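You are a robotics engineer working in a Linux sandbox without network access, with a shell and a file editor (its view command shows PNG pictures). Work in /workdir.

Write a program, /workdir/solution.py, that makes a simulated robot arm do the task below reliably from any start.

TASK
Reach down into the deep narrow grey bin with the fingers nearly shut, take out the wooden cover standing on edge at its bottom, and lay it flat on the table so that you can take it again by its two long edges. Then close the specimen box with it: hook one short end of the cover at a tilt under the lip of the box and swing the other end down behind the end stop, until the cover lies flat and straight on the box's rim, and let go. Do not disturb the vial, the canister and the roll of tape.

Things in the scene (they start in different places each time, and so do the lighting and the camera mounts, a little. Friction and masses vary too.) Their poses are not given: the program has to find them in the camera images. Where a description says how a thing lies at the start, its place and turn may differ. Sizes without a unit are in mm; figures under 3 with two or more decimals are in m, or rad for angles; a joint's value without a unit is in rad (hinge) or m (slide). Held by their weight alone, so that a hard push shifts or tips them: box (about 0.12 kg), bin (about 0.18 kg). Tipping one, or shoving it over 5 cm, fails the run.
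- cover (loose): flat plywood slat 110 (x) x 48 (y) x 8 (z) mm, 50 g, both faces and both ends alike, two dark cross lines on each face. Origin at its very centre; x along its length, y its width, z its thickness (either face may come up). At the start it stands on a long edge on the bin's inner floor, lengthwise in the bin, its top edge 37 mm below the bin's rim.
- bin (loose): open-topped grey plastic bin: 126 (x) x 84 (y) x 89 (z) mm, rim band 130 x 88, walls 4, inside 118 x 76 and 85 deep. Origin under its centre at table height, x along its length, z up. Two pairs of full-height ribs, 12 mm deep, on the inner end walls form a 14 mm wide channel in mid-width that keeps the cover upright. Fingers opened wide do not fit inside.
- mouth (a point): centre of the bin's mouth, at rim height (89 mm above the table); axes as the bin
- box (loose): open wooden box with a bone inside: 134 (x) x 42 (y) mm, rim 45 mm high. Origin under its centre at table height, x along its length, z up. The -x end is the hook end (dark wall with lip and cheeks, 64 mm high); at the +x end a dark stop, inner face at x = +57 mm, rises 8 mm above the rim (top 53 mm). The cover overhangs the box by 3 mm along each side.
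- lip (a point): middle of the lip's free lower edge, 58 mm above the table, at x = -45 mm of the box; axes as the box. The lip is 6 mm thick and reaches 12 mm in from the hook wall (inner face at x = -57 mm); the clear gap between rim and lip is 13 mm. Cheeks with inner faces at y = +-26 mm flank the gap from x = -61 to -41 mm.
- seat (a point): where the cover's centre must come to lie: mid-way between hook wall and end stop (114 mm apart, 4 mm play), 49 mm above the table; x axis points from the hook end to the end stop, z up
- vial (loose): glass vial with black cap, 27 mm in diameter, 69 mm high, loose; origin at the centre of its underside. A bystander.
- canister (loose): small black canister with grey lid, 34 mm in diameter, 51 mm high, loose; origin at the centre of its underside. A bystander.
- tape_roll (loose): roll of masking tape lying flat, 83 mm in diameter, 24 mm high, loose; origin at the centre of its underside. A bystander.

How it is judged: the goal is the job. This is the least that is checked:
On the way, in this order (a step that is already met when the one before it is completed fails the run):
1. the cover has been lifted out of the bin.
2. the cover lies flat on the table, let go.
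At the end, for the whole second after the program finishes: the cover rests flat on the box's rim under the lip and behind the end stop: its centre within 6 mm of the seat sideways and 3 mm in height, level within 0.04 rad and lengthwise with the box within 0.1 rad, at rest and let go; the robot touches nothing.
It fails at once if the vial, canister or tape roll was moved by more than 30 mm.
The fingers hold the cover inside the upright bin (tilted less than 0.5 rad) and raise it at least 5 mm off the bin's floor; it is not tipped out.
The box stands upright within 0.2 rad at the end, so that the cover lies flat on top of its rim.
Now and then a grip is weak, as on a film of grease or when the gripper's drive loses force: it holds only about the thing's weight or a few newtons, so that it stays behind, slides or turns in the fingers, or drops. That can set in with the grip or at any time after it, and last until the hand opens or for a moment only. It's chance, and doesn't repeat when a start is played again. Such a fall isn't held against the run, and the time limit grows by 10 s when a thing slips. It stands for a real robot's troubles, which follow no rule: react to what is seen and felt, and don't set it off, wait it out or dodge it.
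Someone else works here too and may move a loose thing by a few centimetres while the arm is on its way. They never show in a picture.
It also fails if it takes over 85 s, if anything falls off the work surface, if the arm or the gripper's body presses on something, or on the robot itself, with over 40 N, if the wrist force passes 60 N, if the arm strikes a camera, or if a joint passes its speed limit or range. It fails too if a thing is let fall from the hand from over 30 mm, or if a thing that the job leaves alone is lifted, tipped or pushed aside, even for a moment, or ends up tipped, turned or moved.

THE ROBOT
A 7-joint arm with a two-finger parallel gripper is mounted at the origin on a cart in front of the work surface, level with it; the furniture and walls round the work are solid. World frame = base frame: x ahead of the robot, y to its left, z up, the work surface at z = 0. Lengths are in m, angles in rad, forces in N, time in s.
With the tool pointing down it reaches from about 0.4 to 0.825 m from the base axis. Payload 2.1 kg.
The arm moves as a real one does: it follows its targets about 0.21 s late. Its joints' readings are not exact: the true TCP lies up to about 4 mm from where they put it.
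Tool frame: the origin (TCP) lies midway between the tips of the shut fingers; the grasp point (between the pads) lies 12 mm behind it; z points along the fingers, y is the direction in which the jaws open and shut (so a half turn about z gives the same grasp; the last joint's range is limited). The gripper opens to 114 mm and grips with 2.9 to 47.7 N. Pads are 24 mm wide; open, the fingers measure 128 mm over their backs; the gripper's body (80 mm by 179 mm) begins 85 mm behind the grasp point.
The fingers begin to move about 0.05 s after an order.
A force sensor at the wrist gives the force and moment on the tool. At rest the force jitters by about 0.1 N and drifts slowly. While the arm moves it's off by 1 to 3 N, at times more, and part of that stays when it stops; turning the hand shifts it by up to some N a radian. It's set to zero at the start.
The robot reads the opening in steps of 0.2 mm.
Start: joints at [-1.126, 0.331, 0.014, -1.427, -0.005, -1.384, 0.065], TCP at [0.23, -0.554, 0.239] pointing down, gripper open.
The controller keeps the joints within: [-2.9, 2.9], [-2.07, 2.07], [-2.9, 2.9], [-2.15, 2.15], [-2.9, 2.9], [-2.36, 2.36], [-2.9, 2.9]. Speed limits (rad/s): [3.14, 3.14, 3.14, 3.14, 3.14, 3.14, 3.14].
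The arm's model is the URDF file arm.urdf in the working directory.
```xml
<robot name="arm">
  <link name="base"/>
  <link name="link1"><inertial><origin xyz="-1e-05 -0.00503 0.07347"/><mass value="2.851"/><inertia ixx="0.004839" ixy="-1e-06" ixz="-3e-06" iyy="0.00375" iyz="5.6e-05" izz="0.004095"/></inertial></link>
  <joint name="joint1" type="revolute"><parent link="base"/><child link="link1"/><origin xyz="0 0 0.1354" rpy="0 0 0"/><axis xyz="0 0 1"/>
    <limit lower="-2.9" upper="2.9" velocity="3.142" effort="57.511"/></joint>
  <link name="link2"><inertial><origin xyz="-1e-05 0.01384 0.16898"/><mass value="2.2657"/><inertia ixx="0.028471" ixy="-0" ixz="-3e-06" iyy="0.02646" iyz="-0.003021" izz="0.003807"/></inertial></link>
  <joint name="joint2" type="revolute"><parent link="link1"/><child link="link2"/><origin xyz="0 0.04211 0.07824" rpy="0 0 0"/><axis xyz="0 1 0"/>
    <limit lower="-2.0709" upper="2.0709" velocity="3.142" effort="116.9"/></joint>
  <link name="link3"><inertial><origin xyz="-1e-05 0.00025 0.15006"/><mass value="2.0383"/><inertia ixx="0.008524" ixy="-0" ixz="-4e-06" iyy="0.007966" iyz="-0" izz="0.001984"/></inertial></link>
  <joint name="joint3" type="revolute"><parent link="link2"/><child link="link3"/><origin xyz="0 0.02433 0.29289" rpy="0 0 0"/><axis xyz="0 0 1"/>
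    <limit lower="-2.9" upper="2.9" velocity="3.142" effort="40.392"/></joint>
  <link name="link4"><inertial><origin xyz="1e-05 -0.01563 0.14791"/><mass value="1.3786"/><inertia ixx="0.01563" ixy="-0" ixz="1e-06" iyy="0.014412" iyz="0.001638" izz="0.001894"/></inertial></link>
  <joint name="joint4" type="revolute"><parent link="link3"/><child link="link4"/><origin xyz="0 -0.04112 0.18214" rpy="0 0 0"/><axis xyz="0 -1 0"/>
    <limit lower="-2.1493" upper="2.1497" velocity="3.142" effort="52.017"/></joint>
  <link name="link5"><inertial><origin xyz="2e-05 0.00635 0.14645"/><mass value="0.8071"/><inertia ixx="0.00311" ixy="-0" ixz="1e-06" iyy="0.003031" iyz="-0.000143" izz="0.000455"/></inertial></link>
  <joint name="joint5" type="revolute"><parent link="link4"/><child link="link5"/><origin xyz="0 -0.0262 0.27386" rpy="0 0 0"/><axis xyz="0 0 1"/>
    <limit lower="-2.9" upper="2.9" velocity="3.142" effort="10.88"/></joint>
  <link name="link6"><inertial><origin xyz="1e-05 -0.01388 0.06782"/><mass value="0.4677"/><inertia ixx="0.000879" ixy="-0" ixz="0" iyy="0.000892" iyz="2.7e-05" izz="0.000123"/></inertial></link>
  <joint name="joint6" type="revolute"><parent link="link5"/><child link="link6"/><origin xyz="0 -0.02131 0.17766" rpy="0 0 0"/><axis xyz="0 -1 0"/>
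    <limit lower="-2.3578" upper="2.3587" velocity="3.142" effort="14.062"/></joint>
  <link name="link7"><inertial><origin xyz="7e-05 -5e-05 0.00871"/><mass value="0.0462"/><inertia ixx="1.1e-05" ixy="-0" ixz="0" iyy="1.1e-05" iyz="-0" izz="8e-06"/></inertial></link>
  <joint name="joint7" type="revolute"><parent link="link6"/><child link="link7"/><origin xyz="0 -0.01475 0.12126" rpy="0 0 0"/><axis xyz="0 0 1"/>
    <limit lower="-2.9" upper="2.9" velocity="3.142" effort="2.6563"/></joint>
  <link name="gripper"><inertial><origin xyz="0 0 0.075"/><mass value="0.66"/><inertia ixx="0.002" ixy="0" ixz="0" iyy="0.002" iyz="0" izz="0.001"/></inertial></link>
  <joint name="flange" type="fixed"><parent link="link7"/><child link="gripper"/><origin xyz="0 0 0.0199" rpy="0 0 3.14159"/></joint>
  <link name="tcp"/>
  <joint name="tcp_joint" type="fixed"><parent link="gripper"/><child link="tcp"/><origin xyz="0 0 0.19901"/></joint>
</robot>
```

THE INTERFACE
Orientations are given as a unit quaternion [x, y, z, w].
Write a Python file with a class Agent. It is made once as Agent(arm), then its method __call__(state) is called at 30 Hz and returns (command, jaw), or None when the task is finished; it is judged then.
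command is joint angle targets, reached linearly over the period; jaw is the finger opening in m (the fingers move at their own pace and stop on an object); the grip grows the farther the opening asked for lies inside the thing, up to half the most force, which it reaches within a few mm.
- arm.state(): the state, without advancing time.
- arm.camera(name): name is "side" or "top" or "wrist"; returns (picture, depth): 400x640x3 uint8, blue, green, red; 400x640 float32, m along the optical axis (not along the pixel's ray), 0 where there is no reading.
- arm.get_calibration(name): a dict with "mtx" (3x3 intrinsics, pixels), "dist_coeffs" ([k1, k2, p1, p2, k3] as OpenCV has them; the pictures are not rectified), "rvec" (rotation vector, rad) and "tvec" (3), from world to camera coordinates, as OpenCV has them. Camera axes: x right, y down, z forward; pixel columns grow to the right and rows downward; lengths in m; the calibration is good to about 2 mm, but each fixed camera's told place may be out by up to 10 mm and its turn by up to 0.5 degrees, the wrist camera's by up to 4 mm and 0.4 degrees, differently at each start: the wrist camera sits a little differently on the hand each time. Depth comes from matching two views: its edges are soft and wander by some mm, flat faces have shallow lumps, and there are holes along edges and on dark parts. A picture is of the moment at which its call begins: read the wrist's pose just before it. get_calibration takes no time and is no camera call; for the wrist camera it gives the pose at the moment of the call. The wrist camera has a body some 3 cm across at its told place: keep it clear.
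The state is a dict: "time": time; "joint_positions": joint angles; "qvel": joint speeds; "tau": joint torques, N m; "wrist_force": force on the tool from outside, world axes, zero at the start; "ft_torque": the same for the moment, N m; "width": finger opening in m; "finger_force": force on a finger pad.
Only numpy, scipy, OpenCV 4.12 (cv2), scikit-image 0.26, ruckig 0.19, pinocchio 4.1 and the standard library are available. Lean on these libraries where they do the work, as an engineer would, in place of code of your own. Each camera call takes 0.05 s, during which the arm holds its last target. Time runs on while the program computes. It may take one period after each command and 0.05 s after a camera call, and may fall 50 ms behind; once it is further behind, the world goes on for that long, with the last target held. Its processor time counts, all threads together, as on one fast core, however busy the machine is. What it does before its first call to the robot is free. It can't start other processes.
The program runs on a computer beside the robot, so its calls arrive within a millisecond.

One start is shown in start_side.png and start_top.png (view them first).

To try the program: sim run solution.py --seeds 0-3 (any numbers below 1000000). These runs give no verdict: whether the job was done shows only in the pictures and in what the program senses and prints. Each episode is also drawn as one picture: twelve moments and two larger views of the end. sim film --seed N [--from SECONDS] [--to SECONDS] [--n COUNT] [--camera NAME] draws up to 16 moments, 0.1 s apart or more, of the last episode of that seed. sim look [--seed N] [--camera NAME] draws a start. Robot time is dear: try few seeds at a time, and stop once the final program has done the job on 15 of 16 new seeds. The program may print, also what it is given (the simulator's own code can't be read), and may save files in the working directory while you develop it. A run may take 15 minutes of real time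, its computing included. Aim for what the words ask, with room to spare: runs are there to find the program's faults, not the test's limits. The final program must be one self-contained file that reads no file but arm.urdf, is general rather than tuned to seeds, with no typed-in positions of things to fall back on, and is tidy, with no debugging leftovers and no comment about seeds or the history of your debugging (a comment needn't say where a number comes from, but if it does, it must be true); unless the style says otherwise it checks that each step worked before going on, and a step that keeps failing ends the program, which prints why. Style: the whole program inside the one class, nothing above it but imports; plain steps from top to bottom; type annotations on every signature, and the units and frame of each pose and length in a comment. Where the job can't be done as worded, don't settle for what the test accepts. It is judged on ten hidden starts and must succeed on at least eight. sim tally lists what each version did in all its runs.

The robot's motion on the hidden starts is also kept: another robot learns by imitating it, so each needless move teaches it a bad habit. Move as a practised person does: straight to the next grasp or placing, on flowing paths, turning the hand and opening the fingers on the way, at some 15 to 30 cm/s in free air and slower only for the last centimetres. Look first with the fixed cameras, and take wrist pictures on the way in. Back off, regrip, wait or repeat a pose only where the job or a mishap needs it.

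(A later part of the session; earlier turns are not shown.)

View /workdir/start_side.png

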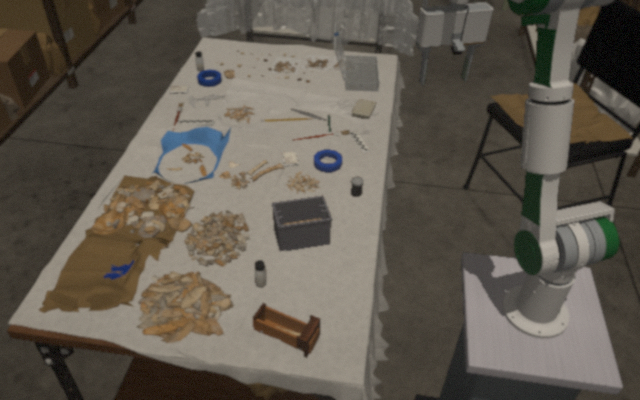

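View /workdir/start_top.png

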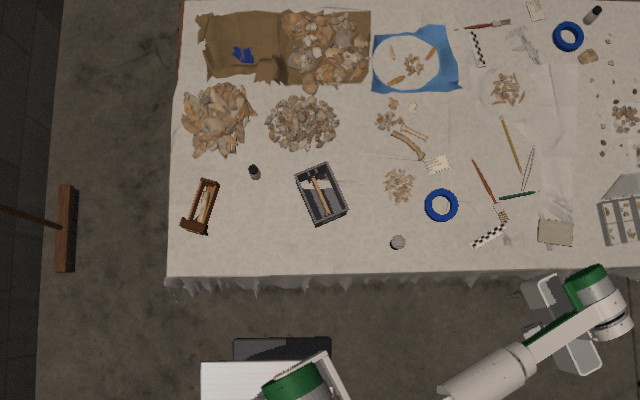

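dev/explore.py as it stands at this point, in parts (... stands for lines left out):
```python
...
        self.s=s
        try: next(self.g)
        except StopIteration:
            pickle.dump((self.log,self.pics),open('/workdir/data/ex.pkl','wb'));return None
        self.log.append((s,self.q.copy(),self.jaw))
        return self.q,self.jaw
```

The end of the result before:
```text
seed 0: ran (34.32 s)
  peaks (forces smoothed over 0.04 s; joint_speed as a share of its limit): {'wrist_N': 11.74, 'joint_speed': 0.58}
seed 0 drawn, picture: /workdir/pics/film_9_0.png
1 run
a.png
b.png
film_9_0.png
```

```bash
cd /workdir; cat > dev/common.py <<'E'
import pickle,glob,cv2,numpy as np, pinocchio as pin
np.set_printoptions(precision=4,suppress=True,linewidth=170)
m=pin.buildModelFromUrdf('/workdir/arm.urdf');dd=m.createData();fid=m.getFrameId('tcp')
def fk(q): pin.framesForwardKinematics(m,dd,q); return dd.oMf[fid].homogeneous.copy()
def camT(c):
    T=np.eye(4);R=cv2.Rodrigues(c['rvec'])[0];T[:3,:3]=R.T;T[:3,3]=-R.T@c['tvec'];return T
def cloud(z,c,T):
    u,v=np.meshgrid(np.arange(640.),np.arange(400.))
    n=cv2.undistortPoints(np.stack([u,v],-1).reshape(-1,1,2),c['mtx'],c['dist_coeffs']).reshape(400,640,2)
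    P=np.dstack([n*z[...,None],z]);return P@T[:3,:3].T+T[:3,3]
def tile(ims,n):
    ims=list(ims)
    while len(ims)%n: ims.append(np.zeros_like(ims[0]))
    return np.vstack([np.hstack(ims[i:i+n]) for i in range(0,len(ims),n)])
def col(z,a,b): return cv2.applyColorMap((np.clip((z-a)/(b-a),0,1)*255).astype(np.uint8),cv2.COLORMAP_TURBO)
E
cat > dev/v3.py <<'E'
from common import *
log,pics=pickle.load(open('data/ex.pkl','rb'))
ims=[]
for i,p in enumerate(pics):
    im=p['im'].copy();cv2.putText(im,f"{i} {p['tag']} {p['s']['time']:.2f}",(5,20),0,.7,(0,0,255),2);ims.append(im)
    if p['n']=='wrist':
        P=cloud(p['z'],p['c'],camT(p['c']));ok=(p['z']>0)&(abs(P[...,2])<.012)&(P[...,0]>.38)
        A=np.c_[P[ok][:,:2]-p['T'][:2,3],np.ones(ok.sum())];z=P[ok][:,2];k=np.ones(len(z),bool)
        for j in range(5):
            c=np.linalg.lstsq(A[k],z[k],rcond=None)[0];r=z-A@c;k=abs(r)<2.5*r[k].std()
        print(i,p['tag'],p['T'][:3,3],p['s']['width'],c,round(r[k].std(),5),(np.linalg.inv(p['T'])@camT(p['c']))[:3,3])
cv2.imwrite('pics/a.png',tile(ims[:15],3));cv2.imwrite('pics/b.png',tile(ims[15:],3))
for i,(s,q,j) in enumerate(log):
    if i<130 and i%3==0 or i%25==0 or s['wrist_force'][2]>2: print(round(s['time'],3),fk(q)[:3,3],(fk(s['joint_positions'])-fk(q))[:3,3]*1000,(s['joint_positions']-q)*1000,s['wrist_force'].round(1),s['width'])
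E
python3 dev/v3.py; python3 -c "import matplotlib"
```

View /workdir/pics/a.png

View /workdir/pics/b.png

```text
1 moving [ 0.2489 -0.527   0.2302] 0.113471 [-0.0109 -0.0075  0.0062] 0.00143 [ 0.0826 -0.0171 -0.1787]
2 moving [ 0.3319 -0.4114  0.2201] 0.113471 [-0.0129 -0.0019  0.0039] 0.00149 [ 0.0826 -0.0171 -0.1787]
3 moving [ 0.4184 -0.2886  0.2082] 0.113471 [-0.01   -0.001   0.0021] 0.0015 [ 0.0826 -0.0171 -0.1787]
4 moving [ 0.4818 -0.1946  0.1972] 0.113471 [-0.0096  0.0008  0.0011] 0.00129 [ 0.0826 -0.0171 -0.1787]
5 moving [ 0.496  -0.113   0.1858] 0.113471 [-0.009   0.003   0.0009] 0.00127 [ 0.0826 -0.0171 -0.1787]
6 moving [ 0.5063 -0.0133  0.1772] 0.113471 [-0.0065  0.0063  0.0009] 0.00145 [ 0.0826 -0.0171 -0.1787]
7 moving [0.5157 0.0779 0.1647] 0.113471 [-0.0056  0.0078  0.0014] 0.00156 [ 0.0826 -0.0171 -0.1787]
8 bin [0.5228 0.1054 0.16  ] 0.113471 [-0.0066  0.0086  0.0017] 0.00162 [ 0.0826 -0.0171 -0.1787]
9 bin [0.523 0.105 0.11 ] 0.030057 [-0.0083  0.0108  0.002 ] 0.00165 [ 0.0826 -0.0171 -0.1787]
12 table [ 0.4797 -0.0397  0.1098] 0.030057 [-0.0027  0.01    0.001 ] 0.00143 [ 0.0826 -0.0171 -0.1787]
13 table [ 0.48 -0.04  0.11] 0.000466 [-0.0029  0.0098  0.001 ] 0.0014 [ 0.0826 -0.0171 -0.1787]
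14 table [ 0.48 -0.04  0.11] 0.007922 [-0.0027  0.0097  0.0009] 0.00137 [ 0.0826 -0.0171 -0.1787]
15 table [ 0.48 -0.04  0.11] 0.047998 [-0.0036  0.0098  0.0011] 0.00149 [ 0.0826 -0.0171 -0.1787]
16 table [ 0.48 -0.04  0.11] 0.0699 [-0.0042  0.0098  0.0011] 0.00152 [ 0.0826 -0.0171 -0.1787]
17 table [ 0.48 -0.04  0.11] 0.113471 [-0.0046  0.0099  0.0012] 0.00156 [ 0.0826 -0.0171 -0.1787]
18 low [ 0.4801 -0.0401  0.0123] 0.060114 [-0.003   0.0046  0.0008] 0.00066 [ 0.0826 -0.0171 -0.1787]
20 touch [ 0.4802 -0.04   -0.002 ] 0.059881 [-0.0027  0.0048  0.0009] 0.00064 [ 0.0826 -0.0171 -0.1787]
21 box [ 0.5201 -0.1745  0.1201] 0.060114 [-0.0079  0.0017  0.0008] 0.00101 [ 0.0826 -0.0171 -0.1787]
22 box [ 0.5351 -0.175   0.0703] 0.0699 [-0.006   0.0019  0.0008] 0.00086 [ 0.0826 -0.0171 -0.1787]
23 box [ 0.5341 -0.1747  0.0991] 0.0699 [-0.0135 -0.0025  0.0009] 0.00111 [ 0.0826 -0.0171 -0.1787]
25 box [ 0.535  -0.175   0.1002] 0.0699 [-0.0057  0.0013  0.0009] 0.00101 [ 0.0826 -0.0171 -0.1787]
26 tilt [ 0.4999 -0.0405  0.1996] 0.0699 [-0.0071  0.0079 -0.0004] 0.0011 [ 0.0826 -0.0171 -0.1787]
0.0 [ 0.232  -0.5516  0.2339] [-0.0218 -0.0309  0.003 ] [-0.04    0.0441 -0.0206  0.0657  0.007  -0.0219  0.0421] [0. 0. 0.] 0.113471
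0.15 [ 0.2334 -0.5496  0.2337] [-1.3849 -1.9634  0.1823] [-2.5538  2.8223 -1.3296  4.1792  0.4783 -1.4043  2.6812] [ 0.1  0.1 -0.1] 0.113471
0.25 [ 0.2393 -0.5413  0.2329] [ -7.2565 -10.2254   0.9187] [-13.3206  14.4139  -6.9806  21.2297   2.2481  -6.9655  13.628 ] [ 0.  -0.4  0.1] 0.113471
0.35 [ 0.2507 -0.5251  0.2314] [-18.0914 -23.9352   0.4575] [-32.6211  35.1889 -17.4595  47.4534   5.3841 -16.1139  31.0055] [-0.6  0.7  0.3] 0.113471
0.45 [ 0.2668 -0.5023  0.2292] [-28.4232 -38.905    1.636 ] [-52.4489  53.5615 -29.4359  73.4983   8.5525 -24.0973  50.4021] [-0.3 -0.4  0.6] 0.113471
0.55 [ 0.2844 -0.4773  0.2267] [-35.4646 -49.7001   3.4347] [-66.3049  62.6578 -39.6638  88.1131   9.6118 -28.4818  61.8285] [-0.9  0.3 -1.5] 0.113471
0.7 [ 0.302  -0.4523  0.2243] [-30.4539 -45.8173   4.0384] [-59.7088  54.2149 -39.427   77.5025   9.8735 -26.2445  55.5214] [-1.1  0.5 -0. ] 0.113471
0.8 [ 0.3197 -0.4273  0.2219] [-35.9408 -53.0194   4.676 ] [-70.3163  55.52   -47.6105  79.5011   8.7395 -25.8314  58.9032] [-1.7  0.3 -0.9] 0.113471
0.9 [ 0.3373 -0.4023  0.2195] [-41.0299 -57.6713   5.1172] [-75.5245  52.3061 -58.7752  75.4624   7.7791 -24.9741  59.4062] [-2.2 -0.9 -0.5] 0.113471
0.933 [ 0.3432 -0.394   0.2187] [-42.002  -58.6231   5.2358] [-76.5762  50.5103 -61.42    73.2581   7.4172 -24.5227  59.2805] [-2.  -0.7 -1.7] 0.113471
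1.0 [ 0.3549 -0.3773  0.2171] [-42.1473 -59.3769   5.3566] [-77.7198  46.3545 -63.8845  68.1265   7.2326 -23.3248  58.5682] [-1.3  0.2 -1.1] 0.113471
1.1 [ 0.3726 -0.3523  0.2147] [-40.6811 -59.0294   5.4321] [-78.4489  39.0968 -63.7465  59.2626   6.8081 -21.5151  56.2266] [-1.6 -0.1 -0.6] 0.113471
1.25 [ 0.3902 -0.3273  0.2123] [-31.5941 -47.9775   4.739 ] [-63.3034  25.0281 -53.4195  40.8154   6.224  -16.2018  40.4909] [-2.  -0.1 -0. ] 0.113471
1.35 [ 0.4078 -0.3023  0.2099] [-38.1877 -55.5235   5.1801] [-73.4523  19.8343 -64.3002  35.7077   5.9075 -15.9834  41.4119] [-2.7  0.5 -1.9] 0.113471
1.45 [ 0.4255 -0.2773  0.2075] [-43.2121 -59.94     5.4373] [-77.6859  12.6474 -74.323   28.103    6.6167 -18.1032  44.3591] [-2.9 -2.  -0.4] 0.113471
1.55 [ 0.4431 -0.2524  0.205 ] [-43.078  -60.2764   5.5269] [-77.7765   4.3528 -75.9881  19.1505   9.31   -17.3727  44.4128] [-2.9  0.6  0.1] 0.113471
1.65 [ 0.4595 -0.229   0.2028] [-41.1488 -59.5661   5.427 ] [-75.1991  -3.9813 -75.6133   9.737   11.5814 -12.9409  41.8783] [-2.6  0.3  1. ] 0.113471
1.8 [ 0.4717 -0.2118  0.2011] [-27.5808 -40.0057   4.4058] [-51.4391 -10.0963 -50.1811   0.187   10.9151  -8.7013  28.7067] [-4.1 -0.2 -0.7] 0.113471
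1.867 [ 0.4766 -0.2048  0.2005] [-23.4178 -34.564    4.8977] [-44.3709 -12.9415 -43.0752  -2.0458  10.4247  -6.1949  23.4436] [-2.7 -1.  -0.1] 0.113471
1.9 [ 0.4782 -0.2026  0.2002] [-21.3065 -31.611    4.7463] [-39.9645 -12.9988 -39.5223  -2.5962   9.2553  -5.3673  21.0846] [-2.8 -1.5 -0. ] 0.113471
2.0 [ 0.4799 -0.2001  0.2   ] [-12.9552 -18.7181   2.958 ] [-23.983   -9.5935 -23.6741  -3.2702   6.5835  -2.8652  12.6583] [-3.  -0.9 -0.2] 0.113471
2.1 [ 0.48 -0.2   0.2 ] [-6.7612 -8.479   1.0301] [-11.3052  -5.3194 -10.9641  -3.298    3.3089  -1.457    5.6346] [-3.6 -0.9  0.2] 0.113471
2.2 [ 0.4816 -0.198   0.1984] [-5.4138 -5.4391  1.3375] [ -8.6733  -5.0362  -6.3051  -2.4216   2.5197  -3.7473 -11.2161] [-4.1 -1.2 -0.1] 0.113471
2.3 [ 0.4844 -0.1897  0.1958] [ -6.7542 -11.705    3.0079] [-18.0136  -3.3866  -8.8886   3.443    2.16    -8.5079 -52.8877] [-3.9 -0.7  0.1] 0.113471
2.4 [ 0.4872 -0.1735  0.1932] [ -8.7106 -27.6418   4.6901] [-37.1045   3.9807 -19.3654  16.0769   0.0181 -13.5366 -97.2702] [-3.8 -1.3 -0.7] 0.113471
2.5 [ 0.49   -0.1507  0.1907] [ -8.2344 -43.9234   6.5499] [ -56.3357   13.2807  -28.7676   31.1857   -3.4646  -18.5355 -133.8386] [-4.1 -2.1 -0.1] 0.113471
2.65 [ 0.4928 -0.1257  0.1881] [ -5.2677 -47.9521   4.5555] [ -60.4783   18.9812  -31.9566   33.0845   -3.9555  -14.6345 -138.9635] [-3.  -1.3 -0.2] 0.113471
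2.75 [ 0.4956 -0.1007  0.1855] [ -5.7698 -57.3216   4.9354] [ -72.145    19.4741  -39.8722   34.6208   -4.0875  -15.5031 -165.4399] [-2.8 -0.6 -1.3] 0.113471
2.85 [ 0.4984 -0.0757  0.1829] [ -5.4694 -60.8801   5.2354] [ -77.1882   16.248   -44.1075   31.837    -2.086   -15.4048 -179.0449] [-2.9 -2.3  0.5] 0.113471
2.95 [ 0.5011 -0.0507  0.1803] [ -5.1157 -62.2984   5.431 ] [ -79.4009   11.1981  -46.8361   26.8428    0.3372  -14.7231 -186.9306] [-2.6 -1.   0.5] 0.113471
3.1 [ 0.5039 -0.0257  0.1778] [ -3.4278 -50.8458   4.6873] [ -66.1356    4.1275  -39.0524   17.253     3.8056  -12.0281 -156.7856] [-2.3  0.5  0.4] 0.113471
3.2 [ 0.5067 -0.0007  0.1752] [ -3.5022 -54.3223   5.219 ] [ -72.3305   -1.5549  -41.8096   12.6931    7.8443  -11.3371 -179.5748] [-3.5 -1.3 -0.4] 0.113471
3.3 [0.5095 0.0243 0.1726] [ -4.6624 -60.7022   6.0956] [ -79.107    -9.3174  -48.9274    6.7975   11.3482  -11.6334 -189.6549] [-3.  -1.4 -0.7] 0.113471
3.4 [0.5123 0.0493 0.17  ] [ -5.9466 -62.6004   7.1594] [ -81.6323  -17.7675  -50.4478    0.4946   15.4578  -14.6267 -189.6885] [-3.9 -1.4  0.6] 0.113471
3.55 [0.5151 0.0731 0.1674] [ -4.0931 -48.9828   6.3403] [ -66.8574  -22.197   -37.1865   -6.5863   17.4176   -8.2594 -160.7611] [-2.4 -1.5 -1.3] 0.113471
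3.65 [0.5179 0.0913 0.1648] [ -5.7196 -46.8478   5.615 ] [ -65.479   -27.7383  -33.8969  -14.3689   20.9429   -6.3574 -165.8071] [-3.7 -0.3 -0.8] 0.113471
3.683 [0.5188 0.0956 0.164 ] [ -6.5523 -45.4756   5.2583] [ -62.4978  -28.6088  -33.5944  -16.2086   21.3598   -6.8264 -163.5209] [-2.9 -0.5 -0.1] 0.113471
3.75 [0.5206 0.1016 0.1623] [ -7.5211 -40.9126   5.049 ] [ -56.081   -28.7967  -29.136   -17.3098   20.4856   -8.9493 -150.0426] [-2.9 -0.4 -0.6] 0.113471
3.85 [0.5228 0.1048 0.1602] [ -7.1584 -26.8923   4.5366] [-36.7525 -24.3956 -18.7458 -14.5563  16.6195  -9.1564 -99.8398] [-1.8 -0.8  0.2] 0.113471
4.0 [0.523 0.105 0.16 ] [-3.4774 -5.67    1.5921] [-11.2217 -10.0127  -1.4955  -6.9767   7.8976  -2.2681 -30.3936] [-3.4  1.3 -0.3] 0.113471
4.1 [0.523 0.105 0.16 ] [-1.8879 -3.7336  0.3452] [ -4.6131  -4.5155  -3.0596  -3.9108   3.2729  -1.0996 -11.9332] [-2.5 -0.1 -0.3] 0.113471
4.2 [0.523 0.105 0.16 ] [-0.6344 -6.3023 -0.1472] [-5.6933 -1.8031 -5.4956 -2.067  -0.163  -1.5752 -3.3639] [-1.9 -1.6  0.1] 0.113471
4.3 [0.523 0.105 0.16 ] [-0.4141 -3.6398 -0.1777] [-3.1841 -0.764  -3.4903 -1.0393  0.2989 -1.1246 -0.5604] [-2.2 -0.5 -0.2] 0.113471
4.4 [0.523 0.105 0.16 ] [-0.1401 -1.2076 -0.0771] [-0.5072 -0.393  -1.8844 -0.4809  0.2977 -0.0202  0.4063] [-3.1 -0.2 -0.4] 0.113471
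4.5 [0.523 0.105 0.16 ] [-0.2283  0.387   0.012 ] [ 1.3041 -0.2724 -0.7151 -0.2088  0.3275  0.0447  0.5733] [-2.5 -0.1 -0.2] 0.113471
4.617 [0.523  0.105  0.1592] [-0.1303  0.3659  0.8213] [ 1.0802 -0.8787 -0.4928  1.0338  0.5    -1.6709  0.0892] [-2.6 -0.6 -0.2] 0.113005
4.65 [0.523 0.105 0.158] [-0.1244  0.3684  1.9561] [ 0.7947 -1.908  -0.3758  2.6241  1.2395 -4.0984 -0.5395] [-2.4 -0.4 -0.1] 0.110675
4.75 [0.523  0.105  0.1499] [0.0556 0.434  9.9462] [ -1.2927  -9.2412   0.682   13.7353   6.3463 -20.9324  -5.1038] [-2.7 -0.8  0.2] 0.099025
5.45 [0.523 0.105 0.11 ] [ 0.2674 -0.1806  1.5755] [-1.2261 -1.5393  0.6019  2.1436  1.2199 -3.1358 -1.0367] [-2.6 -0.5  0. ] 0.030057
6.433 [0.5163 0.0947 0.11  ] [ 6.4203 10.2571 -0.4374] [ 19.0457  17.5779   1.8756  19.2751 -10.9961  -5.4389  61.4585] [-2.7 -0.4 -0.1] 0.030057
7.267 [ 0.48 -0.04  0.11] [ 5.7772 12.7184 -1.4992] [23.2152 14.7626  7.7389 12.0674 -9.1876 -4.9732 76.8041] [-4.  -0.7 -0.2] 0.030057
8.15 [ 0.48 -0.04  0.11] [-0.0663  0.0532  0.0004] [ 0.0929  0.0093  0.0424  0.0087 -0.0156 -0.2337 -0.6566] [-3.2 -0.9 -0.2] 0.003262
9.033 [ 0.48 -0.04  0.11] [-0.0052 -0.0074  0.0041] [-0.0145 -0.0111  0.0085 -0.0035 -0.0115 -0.0149 -0.0843] [-3.2 -1.1 -0.1] 0.007922
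9.917 [ 0.48 -0.04  0.11] [ 0.0003 -0.0069  0.0065] [-0.015  -0.0102  0.0076  0.004  -0.0083 -0.0102  0.011 ] [-3.3 -1.1 -0.1] 0.027028
10.8 [ 0.48 -0.04  0.11] [-0.0051 -0.0074  0.0011] [-0.0108 -0.0062  0.0005 -0.0048 -0.0066 -0.0085  0.006 ] [-3.3 -1.1 -0.1] 0.062677
11.683 [ 0.48 -0.04  0.11] [-0.0003 -0.0076  0.0079] [-0.0136 -0.0117  0.0062  0.006  -0.0099 -0.0158  0.01  ] [-3.3 -1.1  0. ] 0.080385
12.567 [ 0.48   -0.04    0.1061] [ 0.0288 -0.0048  3.8614] [-1.0042 -4.7859  0.1099  4.7077  3.155  -8.6632 -2.8154] [-3.3 -0.9 -0.2] 0.10718
13.4 [ 0.48  -0.04   0.012] [-0.1369 -1.3627  5.6889] [ -4.8626  -9.7536   1.6078   4.3765   7.4998 -12.5295  -5.6128] [-3.6 -1.1 -0.4] 0.060114
14.333 [ 0.48   -0.04    0.0111] [0.0179 0.0335 0.5065] [-0.1684 -0.8692  0.1988  0.3864  0.6795 -1.0802 -0.5467] [-3.6 -1.2  0. ] 0.060114
15.167 [ 0.48   -0.04    0.0093] [ 0.005  -0.0001  0.4756] [-0.2279 -0.8189  0.1897  0.3611  0.656  -1.0424 -0.5457] [-3.9 -1.3  0. ] 0.060114
16.0 [ 0.48   -0.04    0.0073] [ 0.0077 -0.0041  0.5406] [-0.2673 -0.9359  0.2216  0.4032  0.7422 -1.1759 -0.6267] [-3.4 -1.2  0. ] 0.060114
16.833 [ 0.48   -0.04    0.0054] [-0.0021 -0.0001  0.5752] [-0.2924 -1.0045  0.249   0.419   0.8156 -1.2725 -0.6723] [-3.5 -1.1 -0.3] 0.060114
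17.667 [ 0.48   -0.04    0.0036] [0.0001 0.0012 0.5175] [-0.264  -0.9042  0.2312  0.3766  0.7359 -1.1467 -0.6067] [-3.9 -1.7 -0.4] 0.060114
18.5 [ 0.48   -0.04    0.0018] [-0.0033 -0.0045  0.4713] [-0.249  -0.8311  0.2116  0.3327  0.6722 -1.0429 -0.5642] [-3.5 -1.7  0. ] 0.060114
19.333 [ 0.48   -0.04   -0.0002] [ 0.0042 -0.0032  0.5369] [-0.2856 -0.9458  0.2479  0.3809  0.7694 -1.1755 -0.642 ] [-3.7 -1.4 -0.4] 0.060114
20.167 [ 0.48   -0.04   -0.0021] [0.0027 0.0044 0.5793] [-0.3032 -1.0281  0.2806  0.4008  0.8395 -1.2686 -0.698 ] [-3.4 -1.1  0.2] 0.060114
20.467 [ 0.48   -0.04   -0.0027] [ 0.1568 -0.0063  0.8267] [-0.1005 -1.3044  0.3644  0.7489  0.4757 -1.7875  4.3333] [-3.6 -1.2  2.3] 0.060114
20.5 [ 0.48   -0.04   -0.0027] [ 0.164  -0.0087  0.8451] [-0.0404 -1.3155  0.3432  0.7878  0.4129 -1.8617  4.5047] [-3.5 -1.1  2.9] 0.060114
20.533 [ 0.48   -0.04   -0.0029] [ 0.1695 -0.0097  0.9702] [ 0.0098 -1.5114  0.3626  0.9033  0.4425 -2.1944  4.7485] [-3.6 -1.   3.6] 0.060114
20.567 [ 0.48  -0.04  -0.003] [ 0.1721 -0.0056  1.0744] [ 0.0767 -1.6755  0.3665  0.9991  0.4646 -2.4767  4.7194] [-3.9 -1.1  4.1] 0.060114
20.6 [ 0.48  -0.04  -0.003] [ 0.1617 -0.0014  1.0716] [ 0.1407 -1.6542  0.3236  1.0235  0.4512 -2.5382  4.423 ] [-4.  -1.1  4.9] 0.060114
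20.633 [ 0.48  -0.04  -0.003] [ 0.1601 -0.0047  1.0907] [ 0.1409 -1.6665  0.2931  1.0756  0.5337 -2.6237  4.1587] [-4.3 -1.   5.6] 0.059881
20.667 [ 0.48   -0.04   -0.0032] [ 0.1584 -0.0113  1.2217] [ 0.1021 -1.8835  0.3262  1.1894  0.7022 -2.9522  3.9716] [-4.5 -0.7  6.4] 0.059881
20.7 [ 0.48   -0.04   -0.0033] [ 0.1607 -0.0109  1.3289] [ 0.1427 -2.0528  0.3482  1.2858  0.7292 -3.2418  3.94  ] [-4.6 -0.8  6.7] 0.059881
20.733 [ 0.48   -0.04   -0.0033] [ 0.1617 -0.0019  1.3332] [ 0.2335 -2.0447  0.3193  1.3073  0.6535 -3.2931  4.0021] [-4.8 -0.7  7.2] 0.059881
20.767 [ 0.48   -0.04   -0.0033] [ 0.1587 -0.0068  1.3547] [ 0.2661 -2.0731  0.2981  1.336   0.6455 -3.3731  4.0133] [-4.9 -0.7  7.8] 0.059881
20.8 [ 0.48   -0.04   -0.0035] [ 0.1648 -0.0109  1.4938] [ 0.2587 -2.2978  0.3355  1.4598  0.7595 -3.7196  3.9135] [-4.9 -0.8  8.2] 0.059881
20.833 [ 0.48   -0.04   -0.0036] [ 0.1606 -0.0065  1.5992] [ 0.2789 -2.4713  0.3645  1.5474  0.8311 -4.005   3.8526] [-5.1 -0.8  8.8] 0.059881
20.867 [ 0.48   -0.04   -0.0036] [ 0.1676 -0.0056  1.6087] [ 0.3338 -2.4754  0.3427  1.5695  0.7801 -4.0394  3.8964] [-5.2 -0.7  8.9] 0.059881
20.9 [ 0.48   -0.04   -0.0036] [ 0.1596 -0.0096  1.5983] [ 0.3855 -2.4423  0.3081  1.5827  0.7266 -4.0748  3.9485] [-5.3 -0.7  9.4] 0.059881
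20.933 [ 0.48   -0.04   -0.0036] [ 0.1617 -0.0109  1.59  ] [ 0.4601 -2.4105  0.2828  1.5953  0.615  -4.0978  4.0875] [-5.4 -0.7  9.7] 0.059881
20.967 [ 0.48   -0.04   -0.0036] [ 0.1602 -0.0072  1.5835] [ 0.5496 -2.3844  0.2519  1.6063  0.5104 -4.1306  4.2203] [-5.5 -0.7 10.2] 0.059881
21.0 [ 0.48   -0.04   -0.0036] [ 0.1602 -0.0092  1.5773] [ 0.6096 -2.3627  0.2247  1.6137  0.4311 -4.1467  4.3189] [-5.8 -0.7 10.7] 0.059881
21.033 [ 0.48   -0.04   -0.0036] [ 0.1621 -0.0129  1.5755] [ 0.6453 -2.3526  0.1996  1.6218  0.393  -4.1541  4.3701] [-5.7 -0.6 10.8] 0.059881
21.067 [ 0.48   -0.04   -0.0036] [ 0.1666 -0.0119  1.5771] [ 0.6812 -2.3493  0.1867  1.6293  0.3515 -4.162   4.4294] [-5.8 -0.6 11. ] 0.059881
21.1 [ 0.48   -0.04   -0.0036] [ 0.1694 -0.0071  1.5772] [ 0.7191 -2.344   0.1772  1.6348  0.3142 -4.1705  4.4731] [-5.9 -0.6 11.2] 0.059881
21.133 [ 0.48   -0.04   -0.0036] [ 0.1628 -0.0077  1.5687] [ 0.7365 -2.3322  0.165   1.6244  0.2945 -4.1649  4.5108] [-5.9 -0.6 11.1] 0.059881
21.167 [ 0.48   -0.04   -0.0036] [ 0.1685 -0.0122  1.5732] [ 0.7492 -2.339   0.1533  1.6286  0.2753 -4.1611  4.5258] [-5.9 -0.6 11.3] 0.059881
21.2 [ 0.48   -0.04   -0.0036] [ 0.1606 -0.0078  1.5667] [ 0.7664 -2.3278  0.1493  1.6236  0.2653 -4.1713  4.5473] [-5.9 -0.5 11.3] 0.059881
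21.233 [ 0.48   -0.04   -0.0036] [ 0.1648 -0.0088  1.5703] [ 0.7767 -2.335   0.1421  1.6244  0.2562 -4.1651  4.5612] [-5.8 -0.6 11.3] 0.059881
21.267 [ 0.48   -0.04   -0.0036] [ 0.1618 -0.0065  1.5683] [ 0.7834 -2.3328  0.1433  1.6207  0.2494 -4.1683  4.5683] [-5.9 -0.5 11.3] 0.059881
21.3 [ 0.48   -0.04   -0.0036] [ 0.1639 -0.0083  1.5694] [ 0.7883 -2.3329  0.1366  1.6243  0.2457 -4.1679  4.5725] [-5.9 -0.5 11.3] 0.059881
21.333 [ 0.48   -0.04   -0.0036] [ 0.167  -0.0107  1.5704] [ 0.7925 -2.3299  0.1314  1.6318  0.2378 -4.1719  4.5841] [-5.7 -0.6 11.3] 0.059881
21.367 [ 0.48   -0.04   -0.0036] [ 0.1651 -0.009   1.568 ] [ 0.7963 -2.3273  0.132   1.6274  0.2343 -4.1689  4.5892] [-6.  -0.6 11.3] 0.059881
21.4 [ 0.48   -0.04   -0.0036] [ 0.1671 -0.0086  1.537 ] [ 0.8153 -2.2699  0.1114  1.6103  0.196  -4.0982  4.6292] [-5.9 -0.5 11.4] 0.059881
21.483 [ 0.48   -0.04   -0.0034] [ 0.1598 -0.0117  1.3212] [ 0.9316 -1.8938  0.005   1.4506 -0.1267 -3.6274  4.8846] [-5.9 -0.6 11.4] 0.059881
21.517 [ 0.48   -0.04   -0.0028] [ 0.1636 -0.0073  0.7324] [ 1.2507 -0.8389 -0.2777  1.0565 -0.9806 -2.3365  5.5919] [-6.  -0.7 11.6] 0.059881
21.55 [ 0.48   -0.04   -0.0016] [ 0.1621 -0.0087 -0.4098] [ 1.8622  1.1914 -0.8342  0.2716 -2.6332  0.1707  6.9619] [-6.2 -0.5 11.4] 0.059881
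21.583 [ 0.48   -0.04    0.0003] [ 0.1658 -0.0141 -2.2901] [ 2.8652  4.5262 -1.741  -1.0304 -5.3524  4.3105  9.2057] [-6.  -0.6 11.3] 0.059881
21.617 [ 0.48  -0.04   0.003] [ 0.1652 -0.0098 -5.0464] [ 4.3223  9.381  -3.0212 -2.9827 -9.2897 10.3809 12.4588] [-6.  -0.5 11.4] 0.059881
21.65 [ 0.48   -0.04    0.0067] [ 0.1656 -0.0104 -8.6881] [  6.1926  15.7443  -4.6444  -5.6257 -14.4267  18.4223  16.7201] [-5.9 -0.4 11.4] 0.059881
21.683 [ 0.48   -0.04    0.0112] [  0.1539  -0.0019 -13.2157] [  8.4528  23.5983  -6.5625  -8.9703 -20.6345  28.3583  21.7968] [-5.3 -0.8 10.5] 0.059881
21.717 [ 0.48   -0.04    0.0166] [  0.1357   0.0084 -18.5502] [ 10.7968  32.5131  -8.7448 -13.3128 -27.2358  40.6319  26.5781] [-3.5 -1.4  5.1] 0.060114
21.883 [ 0.48  -0.04   0.054] [ -4.0407   0.0345 -46.3003] [ 20.1988  73.8374 -15.4218 -41.5635 -53.6853  95.2036  45.0542] [-3.3 -1.3 -0.5] 0.060114
22.717 [ 0.48 -0.04  0.12] [-0.2244  0.7254 -1.6836] [ 2.1157  1.875  -0.464  -2.2093 -0.8333  3.2434  0.2245] [-3.4 -1.4 -0.3] 0.060114
23.55 [ 0.5092 -0.1386  0.12  ] [-15.4579  56.2392   1.2354] [ 64.9066 -58.6844  29.289  -67.7149  24.481   13.9438 105.8891] [-2.8 -0.4 -0.3] 0.060114
24.383 [ 0.52  -0.175  0.12 ] [0.0911 0.6436 0.1283] [ 0.6457 -0.6613  0.4028 -0.5444  0.2772  0.3293  0.2141] [-3.5 -1.6 -0. ] 0.060114
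25.267 [ 0.535 -0.175  0.07 ] [-1.493  -0.5584  6.4086] [ -3.7841 -10.4294   0.9327   2.5775   6.5957 -10.9953  -5.8759] [-3.4 -2.3 -0.3] 0.0699
26.15 [ 0.535  -0.175   0.0761] [-0.9336  0.4169 -5.8104] [ 21.7104   7.9894 -26.1089  -1.1542   4.8644   9.228  127.7121] [-3.4 -2.1 -0.3] 0.0699
26.983 [ 0.535 -0.175  0.091] [-0.0775  0.4619 -6.3379] [ 43.4003   8.6489 -52.8946   3.5828  11.0723  11.4326 275.4615] [-5.  -5.1 -0.2] 0.0699
27.817 [ 0.535 -0.175  0.1  ] [-0.8855  0.601  -2.1746] [ 2.6017  2.7263 -2.6092 -1.7266 -0.0403  1.1526  6.7172] [-2.6 -5.8 -0.1] 0.0699
28.75 [ 0.535 -0.175  0.1  ] [-0.4664 -0.3538  0.032 ] [ -35.2866    0.9254   43.265    -6.3385  -12.2906   -3.3193 -226.6118] [-3.8 -5.8  0.4] 0.0699
29.583 [ 0.535 -0.175  0.1  ] [-0.3925 -0.2968  0.3029] [ -39.9445   -1.7468   48.5382   -7.5534  -13.9893   -2.8196 -262.3312] [-4.9 -2.1 -0.5] 0.0699
30.417 [ 0.535 -0.175  0.1  ] [ 0.025  -0.4571  2.6017] [ -19.6666   -6.166    23.5888   -3.7576   -7.1462   -1.7415 -117.6781] [-1.7 -0.5 -0.2] 0.0699
31.3 [ 0.5311 -0.1684  0.1064] [ 4.0207 -6.309  -6.4   ] [ 15.2197  23.3734  -7.9588  13.9665 -32.9688  -3.2105  48.1801] [-1.7  0.2 -0. ] 0.0699
32.133 [ 0.5034 -0.0451  0.1949] [  4.727  -35.6111 -29.5397] [  41.3586  -55.173   -47.6454  -48.189  -100.5962  148.4542  134.0098] [-4.  -0.5  1.7] 0.0699
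32.167 [ 0.5023 -0.0428  0.1972] [  5.0425 -32.8681 -28.1213] [ 33.9331 -47.5524 -43.9976 -43.0068 -87.212  135.1894 111.5291] [-4.1 -0.7  2.7] 0.0699
32.467 [ 0.5  -0.04  0.2 ] [ 0.6636 -6.1717 -5.8584] [  4.6353  -5.5749  -7.8779  -5.3662 -16.3075  20.5122   7.8846] [-4.2 -1.1  2. ] 0.0699
Traceback (most recent call last):
  File "<string>", line 1, in <module>
    import matplotlib
ModuleNotFoundError: No module named 'matplotlib'
```

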